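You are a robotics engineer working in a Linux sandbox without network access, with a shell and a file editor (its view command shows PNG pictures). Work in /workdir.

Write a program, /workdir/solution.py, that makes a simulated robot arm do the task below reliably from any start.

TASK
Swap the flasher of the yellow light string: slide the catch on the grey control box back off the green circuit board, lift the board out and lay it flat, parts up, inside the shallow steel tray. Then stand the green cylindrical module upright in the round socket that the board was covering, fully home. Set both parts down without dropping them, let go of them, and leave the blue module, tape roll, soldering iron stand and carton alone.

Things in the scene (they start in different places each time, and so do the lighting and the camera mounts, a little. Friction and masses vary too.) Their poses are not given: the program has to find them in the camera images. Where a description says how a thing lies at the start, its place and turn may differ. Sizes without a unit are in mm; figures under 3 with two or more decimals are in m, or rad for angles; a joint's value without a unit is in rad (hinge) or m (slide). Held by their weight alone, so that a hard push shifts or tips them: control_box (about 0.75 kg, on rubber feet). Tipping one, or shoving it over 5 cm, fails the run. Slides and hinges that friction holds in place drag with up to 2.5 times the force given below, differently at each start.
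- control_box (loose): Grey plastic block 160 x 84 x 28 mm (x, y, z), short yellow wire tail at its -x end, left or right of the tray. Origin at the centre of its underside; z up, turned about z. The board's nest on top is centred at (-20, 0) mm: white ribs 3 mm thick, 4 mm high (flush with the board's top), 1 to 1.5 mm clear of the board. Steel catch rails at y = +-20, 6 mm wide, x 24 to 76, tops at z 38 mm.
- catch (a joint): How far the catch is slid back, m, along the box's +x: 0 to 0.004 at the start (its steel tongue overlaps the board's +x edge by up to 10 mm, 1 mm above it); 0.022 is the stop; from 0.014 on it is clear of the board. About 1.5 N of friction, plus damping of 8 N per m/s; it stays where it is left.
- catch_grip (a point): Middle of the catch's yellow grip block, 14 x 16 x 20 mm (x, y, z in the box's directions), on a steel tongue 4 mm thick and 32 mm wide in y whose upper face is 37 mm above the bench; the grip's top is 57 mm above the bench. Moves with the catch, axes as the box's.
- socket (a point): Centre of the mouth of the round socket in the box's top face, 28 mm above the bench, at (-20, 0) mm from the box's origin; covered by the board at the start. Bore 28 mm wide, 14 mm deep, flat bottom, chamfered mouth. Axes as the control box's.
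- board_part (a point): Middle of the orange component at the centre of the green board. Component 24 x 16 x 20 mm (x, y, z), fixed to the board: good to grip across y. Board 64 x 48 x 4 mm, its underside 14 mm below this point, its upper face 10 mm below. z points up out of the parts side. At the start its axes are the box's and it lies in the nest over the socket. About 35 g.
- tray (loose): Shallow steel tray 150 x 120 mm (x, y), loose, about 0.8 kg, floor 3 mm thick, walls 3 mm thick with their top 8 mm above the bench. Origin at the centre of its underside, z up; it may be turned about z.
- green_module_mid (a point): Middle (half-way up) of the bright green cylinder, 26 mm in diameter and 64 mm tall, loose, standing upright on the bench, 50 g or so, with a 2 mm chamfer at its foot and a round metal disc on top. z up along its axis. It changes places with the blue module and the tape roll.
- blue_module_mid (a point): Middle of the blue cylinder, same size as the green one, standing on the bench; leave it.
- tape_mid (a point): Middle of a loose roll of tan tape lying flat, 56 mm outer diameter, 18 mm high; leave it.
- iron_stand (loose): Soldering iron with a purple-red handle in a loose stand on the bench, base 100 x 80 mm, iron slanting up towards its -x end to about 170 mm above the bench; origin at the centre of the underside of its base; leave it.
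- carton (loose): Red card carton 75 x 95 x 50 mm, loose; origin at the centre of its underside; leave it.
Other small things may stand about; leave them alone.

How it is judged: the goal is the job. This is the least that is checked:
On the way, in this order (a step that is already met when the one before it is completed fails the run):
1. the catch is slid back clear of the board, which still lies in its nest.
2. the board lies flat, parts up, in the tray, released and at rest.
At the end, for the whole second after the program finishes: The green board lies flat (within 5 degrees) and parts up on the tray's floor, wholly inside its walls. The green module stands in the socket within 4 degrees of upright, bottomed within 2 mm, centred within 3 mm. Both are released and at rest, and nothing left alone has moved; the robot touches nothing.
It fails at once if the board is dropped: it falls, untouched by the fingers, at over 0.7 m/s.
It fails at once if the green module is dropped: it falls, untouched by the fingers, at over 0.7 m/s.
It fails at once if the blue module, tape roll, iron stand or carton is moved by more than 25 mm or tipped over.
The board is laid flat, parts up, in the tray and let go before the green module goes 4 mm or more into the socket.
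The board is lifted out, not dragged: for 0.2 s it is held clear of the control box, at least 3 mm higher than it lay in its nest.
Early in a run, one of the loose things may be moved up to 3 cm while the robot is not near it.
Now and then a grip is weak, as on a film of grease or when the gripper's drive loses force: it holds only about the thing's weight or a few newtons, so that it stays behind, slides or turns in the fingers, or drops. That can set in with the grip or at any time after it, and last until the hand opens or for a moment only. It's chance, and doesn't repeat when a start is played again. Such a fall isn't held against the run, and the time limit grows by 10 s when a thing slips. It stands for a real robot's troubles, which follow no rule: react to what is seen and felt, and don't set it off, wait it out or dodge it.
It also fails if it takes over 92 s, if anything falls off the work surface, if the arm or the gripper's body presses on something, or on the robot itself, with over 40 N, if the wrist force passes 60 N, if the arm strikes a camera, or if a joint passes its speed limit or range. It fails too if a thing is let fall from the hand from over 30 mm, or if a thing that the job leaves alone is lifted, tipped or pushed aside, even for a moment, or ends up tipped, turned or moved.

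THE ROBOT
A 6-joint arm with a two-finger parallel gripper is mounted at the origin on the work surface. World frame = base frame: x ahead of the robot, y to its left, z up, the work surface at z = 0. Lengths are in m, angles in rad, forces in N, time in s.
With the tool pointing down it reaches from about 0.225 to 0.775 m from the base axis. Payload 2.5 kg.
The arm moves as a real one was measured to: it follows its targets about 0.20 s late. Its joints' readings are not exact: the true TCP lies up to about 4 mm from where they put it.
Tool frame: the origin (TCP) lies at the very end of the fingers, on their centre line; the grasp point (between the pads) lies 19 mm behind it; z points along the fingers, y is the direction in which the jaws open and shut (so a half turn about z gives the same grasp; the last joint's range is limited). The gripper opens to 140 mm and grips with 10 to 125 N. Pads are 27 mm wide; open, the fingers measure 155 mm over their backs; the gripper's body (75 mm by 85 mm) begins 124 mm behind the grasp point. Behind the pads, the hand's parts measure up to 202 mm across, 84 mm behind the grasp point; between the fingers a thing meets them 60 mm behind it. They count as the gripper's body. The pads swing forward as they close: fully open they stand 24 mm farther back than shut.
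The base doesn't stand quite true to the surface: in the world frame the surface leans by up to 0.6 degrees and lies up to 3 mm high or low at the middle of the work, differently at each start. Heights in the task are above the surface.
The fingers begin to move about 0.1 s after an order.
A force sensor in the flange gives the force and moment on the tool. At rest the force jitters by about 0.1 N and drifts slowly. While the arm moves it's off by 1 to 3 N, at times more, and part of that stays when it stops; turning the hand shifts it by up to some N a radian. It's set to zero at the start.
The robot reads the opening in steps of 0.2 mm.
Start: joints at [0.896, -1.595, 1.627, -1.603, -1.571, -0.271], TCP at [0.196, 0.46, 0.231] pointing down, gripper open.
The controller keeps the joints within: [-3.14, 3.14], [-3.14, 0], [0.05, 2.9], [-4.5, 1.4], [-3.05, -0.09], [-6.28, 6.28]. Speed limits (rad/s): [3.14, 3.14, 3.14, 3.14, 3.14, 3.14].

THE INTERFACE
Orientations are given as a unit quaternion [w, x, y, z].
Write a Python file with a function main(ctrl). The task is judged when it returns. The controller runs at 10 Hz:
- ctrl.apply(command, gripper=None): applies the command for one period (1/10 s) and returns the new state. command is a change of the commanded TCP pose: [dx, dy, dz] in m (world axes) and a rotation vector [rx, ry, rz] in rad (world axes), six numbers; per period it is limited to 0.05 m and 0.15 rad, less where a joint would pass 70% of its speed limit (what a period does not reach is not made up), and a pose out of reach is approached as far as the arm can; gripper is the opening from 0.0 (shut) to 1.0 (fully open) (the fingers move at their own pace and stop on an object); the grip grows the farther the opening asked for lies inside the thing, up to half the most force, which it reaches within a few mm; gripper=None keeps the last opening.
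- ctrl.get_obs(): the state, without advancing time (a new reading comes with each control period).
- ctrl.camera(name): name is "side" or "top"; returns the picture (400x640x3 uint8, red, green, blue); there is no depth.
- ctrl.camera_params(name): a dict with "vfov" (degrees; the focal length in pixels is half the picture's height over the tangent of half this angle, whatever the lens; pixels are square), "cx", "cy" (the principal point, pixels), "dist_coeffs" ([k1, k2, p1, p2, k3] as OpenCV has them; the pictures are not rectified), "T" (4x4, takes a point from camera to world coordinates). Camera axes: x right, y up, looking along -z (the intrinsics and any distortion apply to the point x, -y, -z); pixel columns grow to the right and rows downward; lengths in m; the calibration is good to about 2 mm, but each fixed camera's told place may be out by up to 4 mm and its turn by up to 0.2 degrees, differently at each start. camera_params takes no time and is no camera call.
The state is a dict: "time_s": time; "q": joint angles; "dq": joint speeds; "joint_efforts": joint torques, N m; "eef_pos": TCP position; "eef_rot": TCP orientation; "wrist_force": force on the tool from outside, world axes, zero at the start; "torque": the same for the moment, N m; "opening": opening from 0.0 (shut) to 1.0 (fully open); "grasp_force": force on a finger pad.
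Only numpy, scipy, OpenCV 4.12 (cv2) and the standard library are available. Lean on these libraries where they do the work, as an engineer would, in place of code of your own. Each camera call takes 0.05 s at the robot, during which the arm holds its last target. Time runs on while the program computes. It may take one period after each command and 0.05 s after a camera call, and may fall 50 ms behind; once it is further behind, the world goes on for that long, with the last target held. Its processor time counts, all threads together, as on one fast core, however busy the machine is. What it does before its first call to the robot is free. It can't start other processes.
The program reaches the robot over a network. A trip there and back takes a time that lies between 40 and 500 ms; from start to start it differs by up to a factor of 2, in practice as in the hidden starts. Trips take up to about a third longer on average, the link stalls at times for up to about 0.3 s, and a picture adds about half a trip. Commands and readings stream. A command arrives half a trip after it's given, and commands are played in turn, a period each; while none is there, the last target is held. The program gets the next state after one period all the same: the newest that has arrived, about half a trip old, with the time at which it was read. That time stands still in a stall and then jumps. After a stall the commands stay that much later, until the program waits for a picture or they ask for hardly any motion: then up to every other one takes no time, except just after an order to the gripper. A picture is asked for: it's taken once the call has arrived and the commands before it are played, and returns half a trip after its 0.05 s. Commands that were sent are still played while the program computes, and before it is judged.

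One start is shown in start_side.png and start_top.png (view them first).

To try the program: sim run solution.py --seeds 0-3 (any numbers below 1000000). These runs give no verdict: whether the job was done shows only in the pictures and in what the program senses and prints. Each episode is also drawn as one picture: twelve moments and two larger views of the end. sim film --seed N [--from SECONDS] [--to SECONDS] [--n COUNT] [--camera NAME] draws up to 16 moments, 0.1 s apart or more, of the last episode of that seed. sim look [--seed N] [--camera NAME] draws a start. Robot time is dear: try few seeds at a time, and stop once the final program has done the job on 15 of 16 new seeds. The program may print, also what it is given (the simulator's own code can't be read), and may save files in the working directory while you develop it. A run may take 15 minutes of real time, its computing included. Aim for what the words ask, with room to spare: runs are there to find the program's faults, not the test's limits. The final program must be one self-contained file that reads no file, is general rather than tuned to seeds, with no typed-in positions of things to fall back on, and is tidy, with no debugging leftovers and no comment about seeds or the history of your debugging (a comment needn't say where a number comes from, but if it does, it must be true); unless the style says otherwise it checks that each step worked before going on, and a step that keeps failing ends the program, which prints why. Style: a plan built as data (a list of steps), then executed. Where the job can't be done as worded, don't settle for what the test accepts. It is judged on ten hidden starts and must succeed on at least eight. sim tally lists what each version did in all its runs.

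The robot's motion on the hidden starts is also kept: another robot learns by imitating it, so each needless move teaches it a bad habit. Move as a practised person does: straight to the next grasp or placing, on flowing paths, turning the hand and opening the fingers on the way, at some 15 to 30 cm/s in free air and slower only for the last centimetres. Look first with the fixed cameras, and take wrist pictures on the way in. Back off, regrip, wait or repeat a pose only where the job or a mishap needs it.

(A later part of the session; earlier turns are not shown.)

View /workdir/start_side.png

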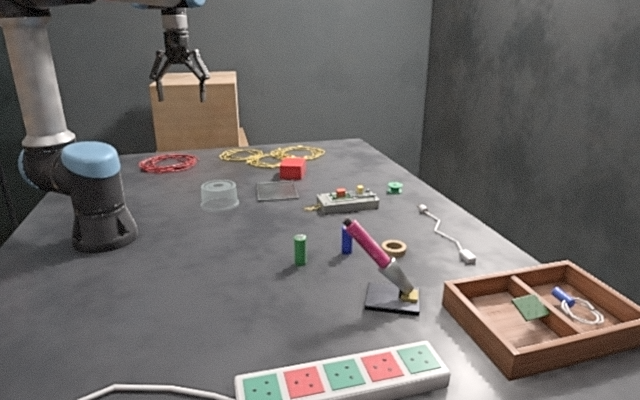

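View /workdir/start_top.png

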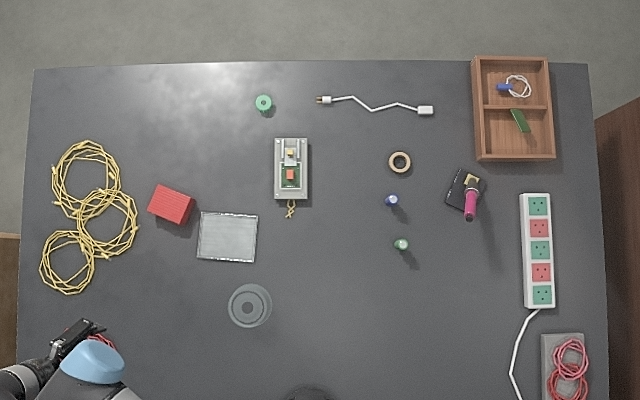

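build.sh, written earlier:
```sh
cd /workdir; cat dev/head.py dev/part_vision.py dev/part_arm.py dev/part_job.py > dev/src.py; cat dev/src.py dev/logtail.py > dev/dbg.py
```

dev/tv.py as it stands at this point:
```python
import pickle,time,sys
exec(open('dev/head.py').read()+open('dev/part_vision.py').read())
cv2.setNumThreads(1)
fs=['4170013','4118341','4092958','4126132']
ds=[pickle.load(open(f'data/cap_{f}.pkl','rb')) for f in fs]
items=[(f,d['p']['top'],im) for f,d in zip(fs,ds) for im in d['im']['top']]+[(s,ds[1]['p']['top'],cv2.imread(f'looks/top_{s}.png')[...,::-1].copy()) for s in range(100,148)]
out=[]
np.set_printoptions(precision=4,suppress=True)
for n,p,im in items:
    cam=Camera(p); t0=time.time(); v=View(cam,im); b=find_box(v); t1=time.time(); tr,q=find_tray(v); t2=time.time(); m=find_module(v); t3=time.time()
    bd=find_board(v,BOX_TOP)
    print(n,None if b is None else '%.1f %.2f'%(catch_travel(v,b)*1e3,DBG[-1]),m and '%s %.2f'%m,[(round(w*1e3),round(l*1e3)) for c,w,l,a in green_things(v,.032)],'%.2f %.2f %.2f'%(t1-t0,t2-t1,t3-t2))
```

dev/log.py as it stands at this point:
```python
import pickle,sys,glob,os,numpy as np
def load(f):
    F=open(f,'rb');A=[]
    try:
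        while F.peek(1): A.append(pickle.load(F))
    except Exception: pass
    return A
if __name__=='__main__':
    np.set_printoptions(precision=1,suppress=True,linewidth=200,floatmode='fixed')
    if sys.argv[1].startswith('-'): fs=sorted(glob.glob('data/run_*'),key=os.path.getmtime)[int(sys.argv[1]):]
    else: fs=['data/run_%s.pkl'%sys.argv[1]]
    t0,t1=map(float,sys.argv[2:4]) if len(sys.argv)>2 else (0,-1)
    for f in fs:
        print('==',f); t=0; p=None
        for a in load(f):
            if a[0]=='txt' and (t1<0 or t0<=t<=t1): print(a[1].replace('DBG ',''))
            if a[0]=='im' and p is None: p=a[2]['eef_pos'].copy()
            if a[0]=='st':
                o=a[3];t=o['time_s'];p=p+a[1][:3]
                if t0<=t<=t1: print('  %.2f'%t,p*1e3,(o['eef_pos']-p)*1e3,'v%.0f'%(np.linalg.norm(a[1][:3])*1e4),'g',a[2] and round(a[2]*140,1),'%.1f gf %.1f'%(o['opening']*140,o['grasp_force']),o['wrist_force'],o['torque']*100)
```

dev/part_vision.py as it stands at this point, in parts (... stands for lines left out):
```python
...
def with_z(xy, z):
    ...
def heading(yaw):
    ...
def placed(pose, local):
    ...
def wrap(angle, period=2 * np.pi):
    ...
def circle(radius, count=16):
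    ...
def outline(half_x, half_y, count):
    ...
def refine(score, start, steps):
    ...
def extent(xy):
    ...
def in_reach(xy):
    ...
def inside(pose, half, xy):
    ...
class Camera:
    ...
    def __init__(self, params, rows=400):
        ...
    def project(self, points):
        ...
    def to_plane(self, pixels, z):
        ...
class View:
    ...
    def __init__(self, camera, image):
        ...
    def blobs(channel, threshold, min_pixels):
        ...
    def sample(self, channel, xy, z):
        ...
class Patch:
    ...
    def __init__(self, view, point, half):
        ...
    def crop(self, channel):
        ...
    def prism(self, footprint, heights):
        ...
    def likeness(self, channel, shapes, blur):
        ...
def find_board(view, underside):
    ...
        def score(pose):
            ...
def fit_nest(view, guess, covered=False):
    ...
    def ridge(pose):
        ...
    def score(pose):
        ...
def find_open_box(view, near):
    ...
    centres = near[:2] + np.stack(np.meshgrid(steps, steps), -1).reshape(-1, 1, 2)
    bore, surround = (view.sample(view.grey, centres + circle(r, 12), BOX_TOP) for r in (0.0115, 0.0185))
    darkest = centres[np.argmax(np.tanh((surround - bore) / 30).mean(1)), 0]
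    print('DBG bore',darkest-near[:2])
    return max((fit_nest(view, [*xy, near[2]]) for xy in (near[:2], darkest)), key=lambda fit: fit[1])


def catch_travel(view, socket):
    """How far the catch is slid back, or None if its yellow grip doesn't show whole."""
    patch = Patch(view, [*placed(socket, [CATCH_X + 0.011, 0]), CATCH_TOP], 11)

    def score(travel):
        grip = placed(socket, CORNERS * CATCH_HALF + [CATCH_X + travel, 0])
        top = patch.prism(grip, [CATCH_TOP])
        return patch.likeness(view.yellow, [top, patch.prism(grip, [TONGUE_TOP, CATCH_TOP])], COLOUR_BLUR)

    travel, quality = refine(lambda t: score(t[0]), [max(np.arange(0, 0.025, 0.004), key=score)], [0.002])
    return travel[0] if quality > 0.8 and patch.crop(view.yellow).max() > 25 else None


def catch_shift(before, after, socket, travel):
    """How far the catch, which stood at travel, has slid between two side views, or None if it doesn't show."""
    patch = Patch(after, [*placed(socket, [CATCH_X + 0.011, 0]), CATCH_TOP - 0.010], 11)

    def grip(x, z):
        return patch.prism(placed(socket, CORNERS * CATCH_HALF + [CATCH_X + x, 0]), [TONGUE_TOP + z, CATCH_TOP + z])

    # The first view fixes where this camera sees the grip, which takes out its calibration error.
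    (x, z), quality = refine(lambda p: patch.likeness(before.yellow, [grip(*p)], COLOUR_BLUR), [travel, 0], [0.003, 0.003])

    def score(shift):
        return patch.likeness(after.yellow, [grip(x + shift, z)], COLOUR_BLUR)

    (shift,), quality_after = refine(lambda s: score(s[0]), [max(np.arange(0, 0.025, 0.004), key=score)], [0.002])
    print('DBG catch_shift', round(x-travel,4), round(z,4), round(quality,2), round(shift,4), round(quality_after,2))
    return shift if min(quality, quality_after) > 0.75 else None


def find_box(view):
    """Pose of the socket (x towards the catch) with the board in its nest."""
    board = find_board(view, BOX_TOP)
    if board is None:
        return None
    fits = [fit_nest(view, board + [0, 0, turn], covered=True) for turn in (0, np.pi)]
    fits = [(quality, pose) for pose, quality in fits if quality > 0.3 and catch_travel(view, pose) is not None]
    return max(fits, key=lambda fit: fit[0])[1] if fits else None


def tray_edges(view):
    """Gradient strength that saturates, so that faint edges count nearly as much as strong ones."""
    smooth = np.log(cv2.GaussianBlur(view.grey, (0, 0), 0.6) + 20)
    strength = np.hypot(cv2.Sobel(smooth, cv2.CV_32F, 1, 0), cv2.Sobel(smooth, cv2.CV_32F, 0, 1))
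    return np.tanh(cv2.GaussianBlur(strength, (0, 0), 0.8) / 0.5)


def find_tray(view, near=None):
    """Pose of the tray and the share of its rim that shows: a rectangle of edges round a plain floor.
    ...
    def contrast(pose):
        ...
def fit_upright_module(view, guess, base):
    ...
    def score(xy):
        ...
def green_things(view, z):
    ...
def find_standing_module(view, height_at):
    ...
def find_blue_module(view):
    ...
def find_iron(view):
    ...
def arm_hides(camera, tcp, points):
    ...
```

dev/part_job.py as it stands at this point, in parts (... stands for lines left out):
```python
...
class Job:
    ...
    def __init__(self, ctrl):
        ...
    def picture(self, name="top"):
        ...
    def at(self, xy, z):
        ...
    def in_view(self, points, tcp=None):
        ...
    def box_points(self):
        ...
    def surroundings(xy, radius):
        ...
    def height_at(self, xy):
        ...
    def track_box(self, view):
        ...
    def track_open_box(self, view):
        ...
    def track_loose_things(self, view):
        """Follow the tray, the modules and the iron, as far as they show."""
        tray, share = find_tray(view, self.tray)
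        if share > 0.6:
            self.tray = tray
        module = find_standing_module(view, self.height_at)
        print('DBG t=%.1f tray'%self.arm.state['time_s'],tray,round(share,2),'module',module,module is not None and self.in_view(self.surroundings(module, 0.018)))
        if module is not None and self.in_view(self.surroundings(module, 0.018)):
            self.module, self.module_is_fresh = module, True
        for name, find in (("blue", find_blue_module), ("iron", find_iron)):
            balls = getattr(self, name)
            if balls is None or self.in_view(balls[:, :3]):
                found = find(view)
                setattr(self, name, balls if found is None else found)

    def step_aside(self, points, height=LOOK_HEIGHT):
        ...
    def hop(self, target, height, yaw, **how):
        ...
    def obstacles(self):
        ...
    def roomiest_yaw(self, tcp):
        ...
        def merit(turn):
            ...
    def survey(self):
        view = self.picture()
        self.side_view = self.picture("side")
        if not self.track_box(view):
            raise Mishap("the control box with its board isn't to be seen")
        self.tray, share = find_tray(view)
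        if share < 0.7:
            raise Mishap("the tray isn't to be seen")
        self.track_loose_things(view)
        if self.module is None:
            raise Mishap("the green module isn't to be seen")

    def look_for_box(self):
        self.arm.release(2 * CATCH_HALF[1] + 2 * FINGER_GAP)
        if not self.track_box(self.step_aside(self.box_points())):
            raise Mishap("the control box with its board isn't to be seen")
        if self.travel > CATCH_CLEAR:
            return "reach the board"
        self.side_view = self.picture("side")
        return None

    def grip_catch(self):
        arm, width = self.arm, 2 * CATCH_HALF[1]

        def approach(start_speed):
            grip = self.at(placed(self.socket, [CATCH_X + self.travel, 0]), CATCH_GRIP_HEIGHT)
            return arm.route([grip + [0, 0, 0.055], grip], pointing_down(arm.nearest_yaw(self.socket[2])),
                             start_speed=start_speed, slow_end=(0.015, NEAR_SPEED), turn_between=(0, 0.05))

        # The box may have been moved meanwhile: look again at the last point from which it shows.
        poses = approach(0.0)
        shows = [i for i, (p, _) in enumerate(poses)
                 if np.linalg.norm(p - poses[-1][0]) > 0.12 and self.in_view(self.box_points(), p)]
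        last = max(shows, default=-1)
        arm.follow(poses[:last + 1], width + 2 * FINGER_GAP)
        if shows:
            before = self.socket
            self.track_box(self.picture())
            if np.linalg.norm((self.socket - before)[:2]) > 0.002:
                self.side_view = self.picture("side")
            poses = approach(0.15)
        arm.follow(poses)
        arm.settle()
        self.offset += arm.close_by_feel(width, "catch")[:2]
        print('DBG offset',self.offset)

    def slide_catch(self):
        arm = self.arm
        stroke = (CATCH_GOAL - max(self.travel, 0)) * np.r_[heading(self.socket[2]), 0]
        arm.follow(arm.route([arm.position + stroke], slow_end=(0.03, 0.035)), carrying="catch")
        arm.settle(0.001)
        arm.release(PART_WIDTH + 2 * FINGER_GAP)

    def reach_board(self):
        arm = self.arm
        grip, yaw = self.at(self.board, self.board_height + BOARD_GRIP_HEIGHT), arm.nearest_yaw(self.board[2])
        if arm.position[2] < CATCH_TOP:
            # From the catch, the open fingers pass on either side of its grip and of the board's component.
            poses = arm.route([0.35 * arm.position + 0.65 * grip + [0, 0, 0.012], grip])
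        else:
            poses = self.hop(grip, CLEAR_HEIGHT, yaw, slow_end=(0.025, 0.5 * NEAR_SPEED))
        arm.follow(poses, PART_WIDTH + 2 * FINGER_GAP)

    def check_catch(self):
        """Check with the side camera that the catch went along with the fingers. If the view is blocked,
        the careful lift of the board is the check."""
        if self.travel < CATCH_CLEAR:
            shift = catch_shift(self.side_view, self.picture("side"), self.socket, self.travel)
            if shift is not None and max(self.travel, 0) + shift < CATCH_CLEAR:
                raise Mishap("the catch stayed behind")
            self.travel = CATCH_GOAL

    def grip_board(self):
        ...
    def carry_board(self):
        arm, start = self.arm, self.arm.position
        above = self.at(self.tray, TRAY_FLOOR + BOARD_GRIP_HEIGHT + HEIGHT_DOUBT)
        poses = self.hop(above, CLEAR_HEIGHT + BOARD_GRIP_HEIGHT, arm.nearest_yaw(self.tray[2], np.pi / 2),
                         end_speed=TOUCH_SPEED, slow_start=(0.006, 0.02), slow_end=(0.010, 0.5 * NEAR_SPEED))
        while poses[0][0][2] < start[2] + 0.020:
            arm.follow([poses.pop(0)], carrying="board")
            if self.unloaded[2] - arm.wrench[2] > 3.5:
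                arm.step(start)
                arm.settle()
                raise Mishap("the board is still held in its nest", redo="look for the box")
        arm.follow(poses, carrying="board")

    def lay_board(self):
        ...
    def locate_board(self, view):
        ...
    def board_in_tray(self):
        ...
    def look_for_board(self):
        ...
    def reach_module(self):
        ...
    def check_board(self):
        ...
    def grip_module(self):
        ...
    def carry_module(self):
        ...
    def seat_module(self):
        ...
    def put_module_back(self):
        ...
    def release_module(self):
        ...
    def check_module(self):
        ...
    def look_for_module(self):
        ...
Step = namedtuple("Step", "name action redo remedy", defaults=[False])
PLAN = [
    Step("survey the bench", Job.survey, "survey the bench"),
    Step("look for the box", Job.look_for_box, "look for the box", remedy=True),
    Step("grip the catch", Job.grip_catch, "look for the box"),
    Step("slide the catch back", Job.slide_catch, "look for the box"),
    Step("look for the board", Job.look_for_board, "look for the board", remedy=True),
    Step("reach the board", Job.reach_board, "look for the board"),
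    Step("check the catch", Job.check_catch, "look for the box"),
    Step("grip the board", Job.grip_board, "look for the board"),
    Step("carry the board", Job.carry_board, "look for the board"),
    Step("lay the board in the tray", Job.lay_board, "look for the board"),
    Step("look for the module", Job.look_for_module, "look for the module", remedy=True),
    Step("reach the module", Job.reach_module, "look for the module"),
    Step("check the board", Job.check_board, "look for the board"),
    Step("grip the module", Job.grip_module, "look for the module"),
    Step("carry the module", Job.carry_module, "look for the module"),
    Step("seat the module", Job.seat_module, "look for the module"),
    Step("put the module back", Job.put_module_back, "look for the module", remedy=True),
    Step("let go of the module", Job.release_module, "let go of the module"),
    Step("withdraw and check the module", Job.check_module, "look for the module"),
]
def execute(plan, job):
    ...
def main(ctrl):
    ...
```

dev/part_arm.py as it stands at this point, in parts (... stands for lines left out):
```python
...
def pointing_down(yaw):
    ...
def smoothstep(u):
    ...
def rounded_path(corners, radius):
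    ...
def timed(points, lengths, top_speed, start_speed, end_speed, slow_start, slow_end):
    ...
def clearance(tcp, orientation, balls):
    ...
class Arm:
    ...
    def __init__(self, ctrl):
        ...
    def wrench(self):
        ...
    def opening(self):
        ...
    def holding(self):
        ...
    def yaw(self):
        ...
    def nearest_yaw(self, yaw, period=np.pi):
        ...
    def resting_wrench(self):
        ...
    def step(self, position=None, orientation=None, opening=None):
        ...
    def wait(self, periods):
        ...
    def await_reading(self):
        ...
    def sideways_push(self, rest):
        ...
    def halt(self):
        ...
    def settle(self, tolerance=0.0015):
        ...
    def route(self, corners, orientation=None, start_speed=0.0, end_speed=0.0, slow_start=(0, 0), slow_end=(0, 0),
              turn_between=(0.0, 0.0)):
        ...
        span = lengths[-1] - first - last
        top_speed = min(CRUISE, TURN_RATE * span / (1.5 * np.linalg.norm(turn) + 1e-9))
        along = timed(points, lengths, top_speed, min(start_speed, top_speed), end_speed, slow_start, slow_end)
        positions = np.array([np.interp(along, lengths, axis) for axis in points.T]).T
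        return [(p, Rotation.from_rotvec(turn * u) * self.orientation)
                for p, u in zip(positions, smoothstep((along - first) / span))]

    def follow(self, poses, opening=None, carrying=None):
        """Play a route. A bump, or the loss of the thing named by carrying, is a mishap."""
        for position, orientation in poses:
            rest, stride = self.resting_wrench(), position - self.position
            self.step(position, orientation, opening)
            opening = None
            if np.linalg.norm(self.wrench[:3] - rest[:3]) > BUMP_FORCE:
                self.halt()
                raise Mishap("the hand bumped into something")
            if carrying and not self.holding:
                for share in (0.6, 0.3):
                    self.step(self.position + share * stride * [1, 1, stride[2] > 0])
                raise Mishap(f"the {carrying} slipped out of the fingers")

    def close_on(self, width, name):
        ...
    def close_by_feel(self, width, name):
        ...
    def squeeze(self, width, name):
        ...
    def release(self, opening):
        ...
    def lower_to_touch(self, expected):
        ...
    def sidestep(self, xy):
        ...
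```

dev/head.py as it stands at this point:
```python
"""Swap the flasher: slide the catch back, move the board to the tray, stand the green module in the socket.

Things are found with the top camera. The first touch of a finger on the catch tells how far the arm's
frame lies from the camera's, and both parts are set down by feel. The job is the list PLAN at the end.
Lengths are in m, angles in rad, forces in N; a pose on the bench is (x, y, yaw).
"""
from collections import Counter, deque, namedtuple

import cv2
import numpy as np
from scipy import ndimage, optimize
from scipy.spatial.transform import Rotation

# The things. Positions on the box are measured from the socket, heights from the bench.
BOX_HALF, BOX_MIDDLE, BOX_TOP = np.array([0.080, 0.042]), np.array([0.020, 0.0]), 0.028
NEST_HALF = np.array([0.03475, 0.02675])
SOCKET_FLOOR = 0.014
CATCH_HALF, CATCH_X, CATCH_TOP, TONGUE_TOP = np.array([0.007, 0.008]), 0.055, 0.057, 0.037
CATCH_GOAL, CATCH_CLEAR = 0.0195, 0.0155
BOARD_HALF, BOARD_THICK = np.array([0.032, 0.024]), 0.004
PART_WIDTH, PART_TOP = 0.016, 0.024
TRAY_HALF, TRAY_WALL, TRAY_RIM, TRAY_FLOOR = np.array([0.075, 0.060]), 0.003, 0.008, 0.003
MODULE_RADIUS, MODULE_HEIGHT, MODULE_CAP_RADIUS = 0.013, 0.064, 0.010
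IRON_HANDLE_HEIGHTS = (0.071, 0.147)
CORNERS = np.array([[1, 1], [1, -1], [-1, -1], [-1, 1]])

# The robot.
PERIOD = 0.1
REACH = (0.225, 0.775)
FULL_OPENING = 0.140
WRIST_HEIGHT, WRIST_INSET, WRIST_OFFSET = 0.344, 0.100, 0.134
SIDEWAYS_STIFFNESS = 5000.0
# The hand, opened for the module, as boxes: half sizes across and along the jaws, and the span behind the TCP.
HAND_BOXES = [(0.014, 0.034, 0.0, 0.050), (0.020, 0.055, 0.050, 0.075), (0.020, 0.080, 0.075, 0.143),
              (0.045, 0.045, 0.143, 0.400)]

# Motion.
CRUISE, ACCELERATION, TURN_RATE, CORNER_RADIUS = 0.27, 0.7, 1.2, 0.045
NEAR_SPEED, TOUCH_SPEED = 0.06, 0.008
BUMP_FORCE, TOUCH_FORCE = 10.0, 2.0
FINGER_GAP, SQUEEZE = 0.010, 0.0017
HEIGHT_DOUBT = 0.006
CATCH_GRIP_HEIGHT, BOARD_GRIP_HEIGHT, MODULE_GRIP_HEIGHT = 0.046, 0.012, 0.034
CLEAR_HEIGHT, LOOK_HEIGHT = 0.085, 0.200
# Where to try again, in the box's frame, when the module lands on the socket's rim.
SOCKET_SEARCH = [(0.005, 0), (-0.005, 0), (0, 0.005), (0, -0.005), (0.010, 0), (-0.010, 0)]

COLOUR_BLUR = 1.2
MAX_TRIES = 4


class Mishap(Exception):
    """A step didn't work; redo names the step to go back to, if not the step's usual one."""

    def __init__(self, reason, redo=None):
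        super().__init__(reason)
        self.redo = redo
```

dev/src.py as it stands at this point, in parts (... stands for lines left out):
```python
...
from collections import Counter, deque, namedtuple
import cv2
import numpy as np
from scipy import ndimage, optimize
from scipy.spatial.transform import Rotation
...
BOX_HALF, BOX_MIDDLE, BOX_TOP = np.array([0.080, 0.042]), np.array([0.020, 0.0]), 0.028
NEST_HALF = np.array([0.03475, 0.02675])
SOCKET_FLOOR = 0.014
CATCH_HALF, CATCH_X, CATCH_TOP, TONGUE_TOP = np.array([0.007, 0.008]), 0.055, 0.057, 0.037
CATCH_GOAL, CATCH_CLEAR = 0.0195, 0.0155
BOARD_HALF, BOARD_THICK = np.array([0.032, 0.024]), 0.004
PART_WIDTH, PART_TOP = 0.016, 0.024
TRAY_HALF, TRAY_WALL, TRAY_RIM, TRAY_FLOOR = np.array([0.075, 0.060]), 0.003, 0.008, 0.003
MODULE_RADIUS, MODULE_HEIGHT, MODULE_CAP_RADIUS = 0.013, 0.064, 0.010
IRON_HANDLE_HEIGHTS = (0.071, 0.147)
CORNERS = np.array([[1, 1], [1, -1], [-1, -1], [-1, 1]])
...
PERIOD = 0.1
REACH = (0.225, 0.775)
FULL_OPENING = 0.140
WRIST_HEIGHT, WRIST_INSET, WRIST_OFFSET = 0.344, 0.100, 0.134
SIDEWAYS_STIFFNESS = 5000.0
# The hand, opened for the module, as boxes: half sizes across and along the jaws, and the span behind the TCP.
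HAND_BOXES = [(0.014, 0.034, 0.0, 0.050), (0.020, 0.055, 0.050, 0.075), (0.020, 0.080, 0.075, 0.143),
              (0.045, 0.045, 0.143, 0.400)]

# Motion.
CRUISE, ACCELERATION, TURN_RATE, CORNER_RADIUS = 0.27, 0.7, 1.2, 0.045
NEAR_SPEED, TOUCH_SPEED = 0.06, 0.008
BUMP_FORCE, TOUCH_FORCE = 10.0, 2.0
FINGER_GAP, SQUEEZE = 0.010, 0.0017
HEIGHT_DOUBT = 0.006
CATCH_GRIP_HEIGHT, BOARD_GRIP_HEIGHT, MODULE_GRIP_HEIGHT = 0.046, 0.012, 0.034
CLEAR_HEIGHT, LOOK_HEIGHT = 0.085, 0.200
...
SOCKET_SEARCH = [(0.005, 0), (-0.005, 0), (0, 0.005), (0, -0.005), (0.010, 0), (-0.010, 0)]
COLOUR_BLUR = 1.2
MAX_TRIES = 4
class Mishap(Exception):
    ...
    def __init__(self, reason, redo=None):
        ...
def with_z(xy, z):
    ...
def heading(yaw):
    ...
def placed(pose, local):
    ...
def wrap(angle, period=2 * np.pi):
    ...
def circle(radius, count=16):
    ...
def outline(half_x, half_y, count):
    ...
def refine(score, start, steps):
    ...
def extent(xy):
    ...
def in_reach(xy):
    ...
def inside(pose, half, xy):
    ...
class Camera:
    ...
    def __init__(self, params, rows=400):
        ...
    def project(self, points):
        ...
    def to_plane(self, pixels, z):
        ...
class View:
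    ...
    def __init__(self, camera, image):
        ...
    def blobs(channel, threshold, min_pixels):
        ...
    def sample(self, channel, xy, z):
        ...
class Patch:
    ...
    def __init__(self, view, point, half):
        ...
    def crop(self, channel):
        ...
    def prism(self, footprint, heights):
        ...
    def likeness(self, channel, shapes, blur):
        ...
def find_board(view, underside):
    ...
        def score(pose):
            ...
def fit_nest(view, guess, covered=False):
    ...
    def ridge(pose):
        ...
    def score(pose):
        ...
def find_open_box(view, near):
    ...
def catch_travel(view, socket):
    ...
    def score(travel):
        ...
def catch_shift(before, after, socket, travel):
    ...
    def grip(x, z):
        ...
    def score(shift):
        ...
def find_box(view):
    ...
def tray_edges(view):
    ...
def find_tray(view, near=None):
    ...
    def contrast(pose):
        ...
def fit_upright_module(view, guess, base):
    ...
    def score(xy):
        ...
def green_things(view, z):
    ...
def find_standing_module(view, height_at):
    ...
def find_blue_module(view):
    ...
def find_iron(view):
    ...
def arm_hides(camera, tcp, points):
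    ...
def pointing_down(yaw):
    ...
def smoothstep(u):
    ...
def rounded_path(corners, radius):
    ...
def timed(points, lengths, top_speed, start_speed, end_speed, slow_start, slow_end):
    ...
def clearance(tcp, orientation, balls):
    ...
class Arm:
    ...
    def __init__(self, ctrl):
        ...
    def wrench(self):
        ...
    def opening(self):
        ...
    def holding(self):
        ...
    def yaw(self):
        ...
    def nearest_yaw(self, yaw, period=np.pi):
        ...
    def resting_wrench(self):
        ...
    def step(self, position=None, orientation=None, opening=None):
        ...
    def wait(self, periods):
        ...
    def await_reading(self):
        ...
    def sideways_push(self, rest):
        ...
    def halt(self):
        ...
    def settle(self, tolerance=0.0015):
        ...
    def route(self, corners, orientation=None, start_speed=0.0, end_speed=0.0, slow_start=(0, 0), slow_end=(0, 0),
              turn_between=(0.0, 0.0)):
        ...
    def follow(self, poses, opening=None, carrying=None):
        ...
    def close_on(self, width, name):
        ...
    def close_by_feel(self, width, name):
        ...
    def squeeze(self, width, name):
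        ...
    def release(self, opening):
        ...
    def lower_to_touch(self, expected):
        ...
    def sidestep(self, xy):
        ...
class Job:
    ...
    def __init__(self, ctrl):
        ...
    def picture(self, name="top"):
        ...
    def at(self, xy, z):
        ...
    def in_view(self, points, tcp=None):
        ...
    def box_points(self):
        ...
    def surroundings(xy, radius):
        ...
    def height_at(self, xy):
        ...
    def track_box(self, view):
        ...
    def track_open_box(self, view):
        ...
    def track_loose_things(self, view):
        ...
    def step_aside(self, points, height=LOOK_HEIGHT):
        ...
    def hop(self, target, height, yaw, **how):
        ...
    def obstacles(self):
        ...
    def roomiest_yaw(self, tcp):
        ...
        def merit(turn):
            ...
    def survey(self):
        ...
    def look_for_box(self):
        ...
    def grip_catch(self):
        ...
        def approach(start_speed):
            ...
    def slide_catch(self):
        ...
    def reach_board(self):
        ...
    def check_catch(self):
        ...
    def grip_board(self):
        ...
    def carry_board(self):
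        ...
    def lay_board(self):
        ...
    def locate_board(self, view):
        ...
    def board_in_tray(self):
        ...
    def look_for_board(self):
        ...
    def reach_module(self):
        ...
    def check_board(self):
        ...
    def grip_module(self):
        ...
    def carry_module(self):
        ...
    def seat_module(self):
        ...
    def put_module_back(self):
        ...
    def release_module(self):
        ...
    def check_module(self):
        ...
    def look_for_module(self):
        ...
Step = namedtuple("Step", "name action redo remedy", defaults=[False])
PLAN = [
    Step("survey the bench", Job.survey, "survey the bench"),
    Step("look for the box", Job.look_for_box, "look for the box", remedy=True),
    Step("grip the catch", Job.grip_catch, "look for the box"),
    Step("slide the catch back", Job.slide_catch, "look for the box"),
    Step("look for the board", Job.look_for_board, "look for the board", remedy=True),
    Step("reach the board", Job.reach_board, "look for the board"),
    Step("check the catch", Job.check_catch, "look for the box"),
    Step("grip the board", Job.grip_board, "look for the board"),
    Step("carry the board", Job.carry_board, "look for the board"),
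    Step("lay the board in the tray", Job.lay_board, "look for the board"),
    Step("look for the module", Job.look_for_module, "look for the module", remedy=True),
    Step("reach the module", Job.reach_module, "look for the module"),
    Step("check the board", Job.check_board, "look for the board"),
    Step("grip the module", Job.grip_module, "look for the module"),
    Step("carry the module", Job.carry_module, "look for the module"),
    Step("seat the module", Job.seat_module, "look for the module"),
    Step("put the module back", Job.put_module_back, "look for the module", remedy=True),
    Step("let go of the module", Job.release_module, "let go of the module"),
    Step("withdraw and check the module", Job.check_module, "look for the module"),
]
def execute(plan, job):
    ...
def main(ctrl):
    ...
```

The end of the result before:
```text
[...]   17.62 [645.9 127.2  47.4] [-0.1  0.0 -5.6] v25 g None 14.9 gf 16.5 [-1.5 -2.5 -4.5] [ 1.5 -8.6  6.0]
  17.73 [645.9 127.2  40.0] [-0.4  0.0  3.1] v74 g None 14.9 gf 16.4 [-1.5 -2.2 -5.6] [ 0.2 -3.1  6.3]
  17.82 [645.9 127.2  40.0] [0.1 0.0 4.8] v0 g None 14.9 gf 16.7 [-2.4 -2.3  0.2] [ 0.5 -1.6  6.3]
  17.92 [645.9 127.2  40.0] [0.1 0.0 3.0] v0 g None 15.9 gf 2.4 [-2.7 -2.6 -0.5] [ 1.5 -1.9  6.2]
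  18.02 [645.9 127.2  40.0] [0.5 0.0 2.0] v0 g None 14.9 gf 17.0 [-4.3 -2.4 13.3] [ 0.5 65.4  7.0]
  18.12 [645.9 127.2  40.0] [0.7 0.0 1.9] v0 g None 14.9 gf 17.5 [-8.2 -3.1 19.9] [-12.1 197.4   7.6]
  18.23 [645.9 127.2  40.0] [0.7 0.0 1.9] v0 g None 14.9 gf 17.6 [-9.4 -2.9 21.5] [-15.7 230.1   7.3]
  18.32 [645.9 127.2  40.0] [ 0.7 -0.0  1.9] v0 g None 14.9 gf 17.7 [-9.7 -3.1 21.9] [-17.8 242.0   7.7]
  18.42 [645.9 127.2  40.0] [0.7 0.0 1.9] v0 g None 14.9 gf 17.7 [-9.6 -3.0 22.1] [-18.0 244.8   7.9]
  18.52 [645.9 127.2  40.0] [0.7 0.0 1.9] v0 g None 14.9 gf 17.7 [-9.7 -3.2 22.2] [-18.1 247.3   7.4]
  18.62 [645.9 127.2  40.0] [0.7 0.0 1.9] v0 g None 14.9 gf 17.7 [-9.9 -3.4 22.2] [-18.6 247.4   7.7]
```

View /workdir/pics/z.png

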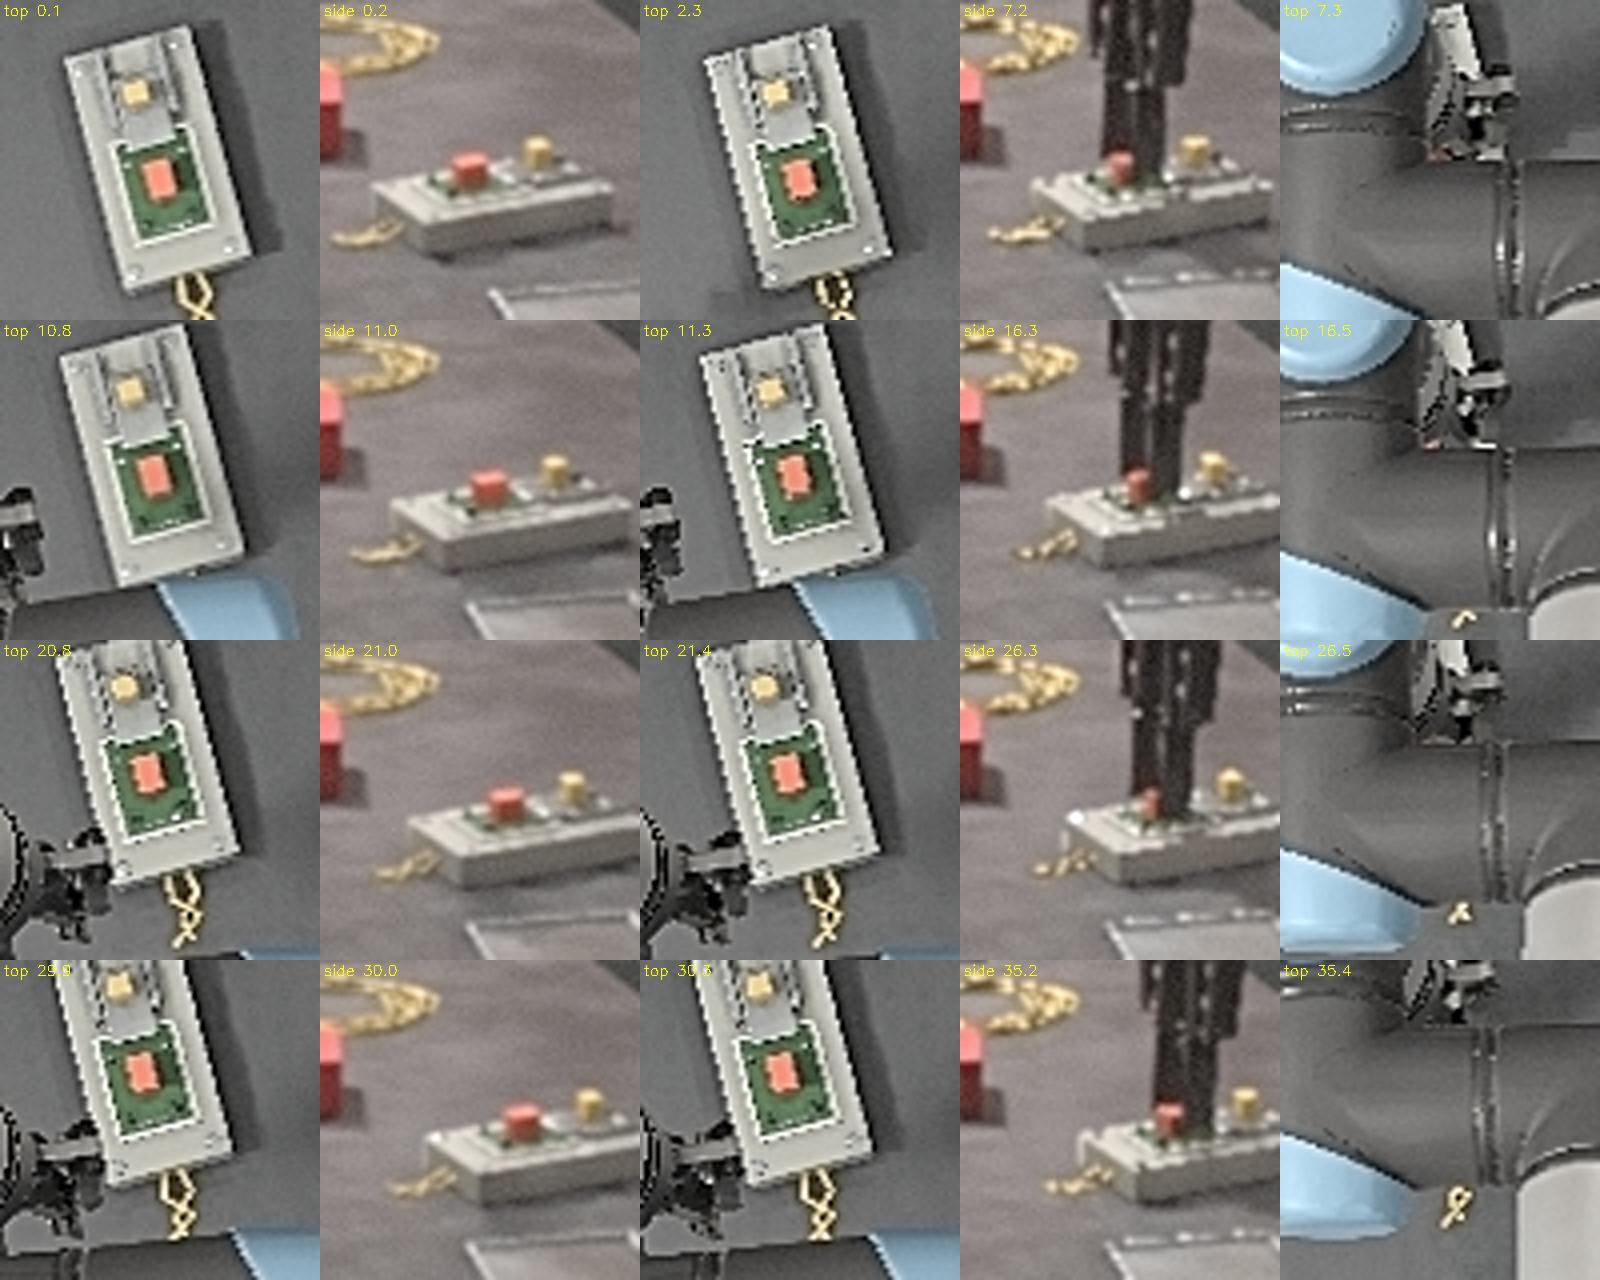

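```bash
cd /workdir; cat > dev/ed.py <<'E'
class Ed:
    def __init__(s,f): s.f='/workdir/dev/'+f; s.s=open(s.f).read()
    def rep(s,a,b):
        assert a in s.s,a
        s.s=s.s.replace(a,b); s.save()
    def cut(s,a,b,new):
        i=s.s.index(a); j=s.s.index(b,i) if b else len(s.s); s.s=s.s[:i]+new+s.s[j:]; s.save()
    def save(s): open(s.f,'w').write(s.s)
H,V,A,J=Ed('head.py'),Ed('part_vision.py'),Ed('part_arm.py'),Ed('part_job.py')
E
cat > dev/gf.py <<'E'
import sys,glob,os; sys.path.insert(0,'dev')
from log import load
for f in sorted(glob.glob('data/run_*'),key=os.path.getmtime)[int(sys.argv[1]):]:
    g=[(a[3]['time_s'],a[3]['grasp_force']) for a in load(f) if a[0]=='st']; segs=[];cur=[]
    for t,x in g+[(0,0)]:
        if x>5: cur.append(x)
        elif cur: segs.append('%.0f-%.0f'%(min(cur[2:-2] or cur),max(cur[2:-2] or cur))); cur=[]
    print(f,segs)
E
python3 dev/gf.py -10
cd dev; python3 - <<'E'
from ed import *
V.cut("def catch_shift","def find_box",'''def catch_shift(before, after, socket, travel):
    """How far the catch, which stood at travel, has slid between two side views, or None if it doesn't show."""
    patch = Patch(after, [*placed(socket, [CATCH_X + 0.011, 0]), CATCH_TOP - 0.010], 11)

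    def likeness(view, x, z):
        grip = placed(socket, CORNERS * CATCH_HALF + [CATCH_X + x, 0])
        return patch.likeness(view.yellow, [patch.prism(grip, [TONGUE_TOP + z, CATCH_TOP + z])], COLOUR_BLUR)

    # The first view fixes where this camera sees the grip, which takes out its calibration error.
    (x, z), quality = refine(lambda p: likeness(before, *p), [travel, 0], [0.003, 0.003])
    shift, quality_after = best_shift(lambda s: likeness(after, x + s, z))
    print('DBG catch_shift', round(x-travel,4), round(z,4), round(quality,2), round(shift,4), round(quality_after,2))
    return shift if min(quality, quality_after) > 0.75 else None


def box_shift(before, after, socket):
    """How far the box was dragged along with the catch between two side views, going by its wire end."""
    xs, ys = np.meshgrid(np.arange(-0.095, -0.050, 0.002), np.linspace(-1, 1, 15) * BOX_HALF[1])
    end = np.stack([xs, ys], -1)

    def looks(view, shift):
        seen = np.array([view.sample(channel, placed(socket, end + [shift, 0]), BOX_TOP / 2)
                         for channel in (view.grey, view.yellow)])
        return np.diff(seen, axis=-1).ravel()

    reference = looks(before, 0)
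    shift, quality = best_shift(lambda s: np.corrcoef(reference, looks(after, s))[0, 1])
    print('DBG box_shift',round(shift,4),round(quality,2))
    return shift if quality > 0.5 else 0.0


''')
V.rep('''def catch_travel''','''def best_shift(score):
    """The shift within the catch's range that scores best, and its score."""
    (shift,), quality = refine(lambda s: score(s[0]), [max(np.arange(0, 0.025, 0.003), key=score)], [0.002])
    return shift, quality


def catch_travel''')
V.rep('''    travel, quality = refine(lambda t: score(t[0]), [max(np.arange(0, 0.025, 0.004), key=score)], [0.002])
    return travel[0] if''','''    travel, quality = best_shift(score)
    return travel if''')
J.cut("    def slide_catch","    def reach_board",'''    def slide_catch(self):
        """Slide the catch while bearing down on it, as the box's own weight may not hold it against the catch's drag."""
        arm = self.arm
        stroke = (CATCH_GOAL - max(self.travel, 0)) * np.r_[heading(self.socket[2]), 0]
        sink = np.array([0, 0, HOLD_DOWN_FORCE / VERTICAL_STIFFNESS])
        arm.step(arm.position - sink)
        arm.follow(arm.route([arm.position + stroke], slow_end=(0.03, 0.03)), carrying="catch", bump=2 * HOLD_DOWN_FORCE)
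        arm.settle(0.002)
        arm.step(arm.position + sink)
        arm.release(PART_WIDTH + 2 * FINGER_GAP)

''')
J.rep('''            shift = catch_shift(self.side_view, self.picture("side"), self.socket, self.travel)
            if shift is not None and max(self.travel, 0) + shift < CATCH_CLEAR:
                raise Mishap("the catch stayed behind")
''','''            view = self.picture("side")
            shift = catch_shift(self.side_view, view, self.socket, self.travel)
            if shift is not None and max(self.travel, 0) + shift - box_shift(self.side_view, view, self.socket) < CATCH_CLEAR:
                raise Mishap("the catch didn't slide far enough")
''')
J.rep('''                arm.step(start)
                arm.settle()
''','''                arm.step(start + [0, 0, 0.002])
                arm.wait(2)
''')
J.rep('''        last = max(shows, default=-1)
        arm.follow(poses[:last + 1], width + 2 * FINGER_GAP)
        if shows:
''','''        if len(shows) > 3:
            arm.follow(poses[:shows[-1] + 1], width + 2 * FINGER_GAP)
''')
J.rep('''            poses = approach(0.15)
        arm.follow(poses)''','''            poses = approach(0.15)
        arm.follow(poses, width + 2 * FINGER_GAP)''')
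J.rep('''        if module is not None and self.in_view(self.surroundings(module, 0.018)):
''','''        # A partly hidden module is placed less well, so that only counts if it has plainly moved.
        if module is not None and (self.in_view(self.surroundings(module, 0.018))
                                   or np.linalg.norm(module - self.module) > 0.005):
''')
A.rep("def follow(self, poses, opening=None, carrying=None)","def follow(self, poses, opening=None, carrying=None, bump=BUMP_FORCE)")
A.rep("rest[:3]) > BUMP_FORCE","rest[:3]) > bump")
H.rep("SIDEWAYS_STIFFNESS = 5000.0","SIDEWAYS_STIFFNESS, VERTICAL_STIFFNESS = 5000.0, 12000.0")
H.rep("BUMP_FORCE, TOUCH_FORCE = 10.0, 2.0","BUMP_FORCE, TOUCH_FORCE, HOLD_DOWN_FORCE = 10.0, 2.0, 12.0")
E
cd ..; sh dev/build.sh; cat > dev/t6.py <<'E'
import sys,glob; sys.path.insert(0,'dev')
from src import *
from log import load
for f in sorted(glob.glob('data/run_*')):
    A=load(f); cam=Camera(A[0][1]['top']);sc=Camera(A[0][1]['side']); I=[a for a in A if a[0]=='im']
    S=[View(sc,a[3]) for a in I if a[1]=='side']; print(f); box_shift(S[0],S[1],find_box(View(cam,I[0][3])))
E
python3 dev/t6.py | paste - -;  sim run dev/dbg.py --seeds 9-9 | grep -v drawn; python3 dev/log.py -1 4.8 8
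```

```text
data/run_4126132.pkl ['20-20', '21-22', '20-23']
data/run_4170013.pkl ['21-21', '22-23', '22-24']
data/run_4118341.pkl ['20-20', '21-22', '21-23']
data/run_4092958.pkl ['20-20', '21-24', '20-23']
data/run_3934438.pkl ['18-18', '19-19', '18-19']
data/run_4473475.pkl ['18-18', '18-19', '20-22']
data/run_4109007.pkl ['17-17', '18-19', '17-17']
data/run_4095891.pkl ['18-18', '19-19', '18-19']
data/run_4369308.pkl ['17-17', '18-18', '18-19']
data/run_4180206.pkl ['17-17', '16-17', '17-17', '17-17', '18-18', '17-17', '16-17', '17-17', '17-17']
data/run_3934438.pkl	DBG box_shift 0.0001 0.84
data/run_4092958.pkl	DBG box_shift 0.0002 0.9
data/run_4095891.pkl	DBG box_shift -0.0001 0.86
data/run_4109007.pkl	DBG box_shift -0.0001 0.96
data/run_4118341.pkl	DBG box_shift 0.0004 0.47
data/run_4126132.pkl	DBG box_shift 0.0003 0.94
data/run_4170013.pkl	DBG box_shift -0.0011 0.69
data/run_4180206.pkl	DBG box_shift 0.0165 0.78
data/run_4369308.pkl	DBG box_shift 0.0002 0.83
data/run_4473475.pkl	DBG box_shift 0.0001 0.76
seed 9: ran (24.22 s, 0.21 s of it while the program computed)
  peaks (forces smoothed over 0.04 s; joint_speed as a share of its limit): {'wrist_N': 15.7, 'joint_speed': 0.23}
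  printed:
    /workdir/data/run_4180206.pkl
    Done: the board lies in the tray and the green module stands in the socket.
1 run
== data/run_4180206.pkl
  4.80 [687.3 137.6  46.0] [0.0 0.0 0.0] v0 g 16.0 19.1 gf 0.0 [-2.1 -2.2  0.0] [ 2.2 -3.1  5.6]
feel 19.1 -0.02
  4.90 [687.3 137.6  46.0] [ 0.0 -0.0  0.0] v0 g 16.0 16.5 gf 0.0 [-2.2 -2.1 -0.2] [ 0.7 -2.2  5.7]
feel 16.5 0.02
  5.00 [687.3 137.6  46.0] [-0.0  0.1 -0.0] v0 g 14.3 15.9 gf 0.4 [-2.3 -1.3 -0.2] [28.6  5.0  5.1]
  5.10 [687.3 137.6  46.0] [0.0 0.2 0.0] v0 g 14.3 14.9 gf 15.0 [-3.1 -1.2  1.5] [29.3 29.3  5.4]
offset [0. 0.]
5.1 slide the catch back
  5.20 [687.3 137.6  45.0] [-0.0  0.2  1.1] v10 g None 14.9 gf 16.6 [-3.0 -1.4  1.1] [30.3 17.4  5.7]
  5.30 [689.0 138.1  45.0] [-1.6 -0.3  1.0] v17 g None 14.9 gf 16.7 [-3.4 -1.4  2.5] [28.0 38.2  5.0]
  5.40 [691.5 138.7  45.0] [-4.0 -0.8  0.8] v26 g None 14.9 gf 17.0 [-5.8 -1.8  6.6] [ 17.5 129.2   4.0]
  5.50 [694.0 139.4  45.0] [-5.5 -1.1  0.7] v26 g None 14.9 gf 17.1 [-6.5 -1.6  7.3] [ 31.0 136.1   4.4]
  5.60 [696.5 140.0  45.0] [-6.1 -1.3  0.7] v26 g None 14.9 gf 17.1 [-6.4 -1.4  8.0] [ 30.2 137.8   4.0]
  5.70 [699.0 140.6  45.0] [-6.3 -1.4  0.7] v26 g None 14.9 gf 17.1 [-6.1 -1.6  7.7] [ 30.8 136.3   3.4]
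  5.80 [701.5 141.3  45.0] [-6.4 -1.4  0.7] v26 g None 14.9 gf 17.1 [-6.2 -1.7  7.8] [ 29.5 138.0   4.2]
  5.90 [703.2 141.7  45.0] [-5.6 -1.2  0.7] v17 g None 14.9 gf 17.1 [-6.3 -1.4  7.4] [ 28.5 136.9   5.5]
  6.00 [703.2 141.7  45.0] [-3.2 -0.6  0.7] v0 g None 14.9 gf 17.1 [-6.5 -1.5  8.0] [ 29.2 134.3   5.0]
  6.10 [703.2 141.7  45.0] [-1.4 -0.2  0.7] v0 g None 14.9 gf 17.1 [-6.1 -1.4  7.9] [ 28.7 131.8   3.8]
  6.20 [703.2 141.7  46.0] [-0.5  0.1 -0.3] v10 g None 14.9 gf 17.1 [-6.1 -1.5  7.6] [ 28.1 129.4   4.7]
  6.30 [703.2 141.7  46.0] [-0.2  0.2 -0.3] v0 g 36.0 14.9 gf 17.0 [-5.9 -2.0  6.1] [ 24.3 126.5   5.3]
  6.40 [703.2 141.7  46.0] [-0.2  0.2 -0.1] v0 g 36.0 18.9 gf 0.0 [-1.9 -2.0 -0.4] [  7.3 -10.8   7.4]
  6.50 [703.2 141.7  46.0] [ 0.0 -0.0 -0.2] v0 g 36.0 35.8 gf 0.0 [-2.1 -2.5 -0.3] [-0.1 -3.6  5.7]
6.5 reach the board
  6.60 [700.1 140.9  46.6] [ 3.1  0.8 -0.6] v32 g 36.0 36.0 gf 0.0 [-2.4 -2.7 -0.4] [ 0.5 -4.2  5.8]
  6.70 [690.9 138.6  48.2] [11.9  3.0 -2.1] v96 g None 36.0 gf 0.0 [-1.9 -2.6 -0.5] [ 0.5 -6.1  6.0]
  6.80 [675.5 134.6  50.7] [24.8  6.4 -4.3] v161 g None 36.0 gf 0.0 [-1.7 -2.3 -0.5] [  2.1 -10.4   7.0]
  6.89 [656.1 129.6  51.0] [38.4  9.8 -3.6] v201 g None 36.0 gf 0.0 [-1.1 -2.2 -0.7] [  3.9 -13.4   6.6]
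  7.00 [642.0 126.0  46.2] [40.0 10.2  3.2] v153 g None 36.0 gf 0.0 [-2.2 -2.2  0.0] [  3.1 -11.9   6.4]
  7.10 [633.8 123.8  41.6] [33.0  8.3  8.4] v96 g None 36.0 gf 0.0 [-1.9 -2.8 -0.3] [ 0.3 -1.2  6.3]
  7.20 [631.1 123.1  40.0] [21.4  5.3  7.8] v32 g None 36.0 gf 0.0 [-2.1 -2.8 -0.4] [-1.3  3.6  5.8]
7.2 check the catch
catch_shift -0.011 0.0013 0.99 0.0151 0.98
box_shift 0.0001 0.81
7.3 grip the board
t=7.5 tray [ 0.6533 -0.0732  1.5506] 0.74 module [ 0.6071 -0.2504  0.    ] True
  7.57 [631.1 123.1  40.0] [0.9 0.2 0.5] v0 g None 36.0 gf 0.0 [-2.1 -2.4 -0.1] [ 0.8 -0.2  6.5]
  7.67 [631.1 123.1  40.0] [0.3 0.1 0.2] v0 g 30.0 36.0 gf 0.0 [-2.1 -2.5 -0.1] [ 1.6 -2.2  6.5]
  7.77 [631.1 123.1  40.0] [0.2 0.0 0.1] v0 g 24.0 30.6 gf 0.0 [-2.0 -2.2 -0.2] [ 0.5 -1.9  6.4]
  7.87 [631.1 123.1  40.0] [0.0 0.1 0.0] v0 g 18.0 24.7 gf 0.0 [-1.9 -2.4 -0.1] [ 0.8 -2.8  5.5]
  7.97 [631.1 123.1  40.0] [0.0 0.0 0.0] v0 g 14.3 18.7 gf 0.0 [-2.1 -2.5 -0.1] [ 1.6 -2.6  6.1]
```

```bash
cd /workdir; cd dev; python3 - <<'E'
from ed import *
H.rep("5000.0, 12000.0","5000.0, 10000.0"); H.rep("10.0, 2.0, 12.0","10.0, 2.0, 13.0"); H.rep("0.27, 0.7, 1.2,","0.27, 0.7, 1.0,")
E
cd ..; sh dev/build.sh
cat > dev/lay_tail.py <<'E'

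def main(ctrl):
    job=Job(ctrl); arm=job.arm; job.survey(); arm.wait(45); job.track_loose_things(job.picture())
    job.board=np.r_[job.tray[:2],0]
    grip=job.at(job.module,0.040); arm.follow(job.hop(grip,.11,job.roomiest_yaw(grip),slow_end=(.04,.08)),.05); arm.settle(); arm.close_on(.026,'m')
    spot=np.array([0.40,-0.10]) 
    R0=pointing_down(0); Rt=Rotation.from_euler('y',-np.pi/4)*R0   # tool leans toward the base
    # stand it at the spot, then take it with the hand leaning and lay it down
    arm.follow(job.hop(np.r_[spot,.046],.13,0.0,slow_end=(.01,.03))); arm.lower_to_touch(.040); arm.release(.06)
    arm.follow(arm.route([np.r_[spot,.09],np.r_[spot+[.002,0],.030]],Rt,slow_end=(.03,.05))); arm.settle(); arm.close_on(.026,'m')
    arm.follow(arm.route([np.r_[spot,.11],np.r_[spot+[.002,0],.023]],Rotation.from_euler('y',np.pi/2)*Rt,slow_end=(.02,.03))); arm.lower_to_touch(.014); arm.release(.055)
    arm.follow(arm.route([np.r_[spot,.15]],R0)); yaw=0.0
    for k in range(6):
        v=job.step_aside(job.surroundings(spot,.05),.12); job.picture('side'); print('DBG lying',yaw)
        c=min(green_things(v,.013),key=lambda g:np.linalg.norm(g[0]-spot)); print('DBG',c)
        y=arm.nearest_yaw(c[3]-.52)+.52
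        arm.follow(job.hop(np.r_[c[0],.008],.09,y,slow_end=(.02,.05))); arm.settle(); arm.close_on(.026,'m')
        arm.follow(arm.route([np.r_[spot,.04],np.r_[spot+[0,.001],.009]],pointing_down(y-1.05),slow_end=(.005,.03))); arm.settle(); arm.release(.055); yaw-=1.05
E
cat dev/src.py dev/lay_tail.py dev/logtail.py > dev/lay.py; sim run dev/lay.py --seeds 4-4;  python3 dev/log.py -1 | tail -20
```

```text
seed 4: stopped at 14.76 s: the arm or the gripper's body pressed on something with over 40 N (14.76 s, 0.12 s of it while the program computed)
  peaks (forces smoothed over 0.04 s; joint_speed as a share of its limit): {'wrist_N': 27.09, 'joint_speed': 0.28}
  printed:
    /workdir/data/run_4095891.pkl
seed 4 drawn, picture: /workdir/pics/film_18_4.png
1 run
== data/run_4095891.pkl
box [0.6205 0.0515 5.8994] 0.002
t=0.2 tray [0.5002 0.324  2.4309] 1.0 module [ 0.546  -0.2366  0.    ] True
t=5.0 tray [0.5002 0.3238 2.4327] 1.0 module [ 0.5459 -0.2366  0.    ] True
yaw 0.0 0.03 0.03
```

View /workdir/pics/film_18_4.png

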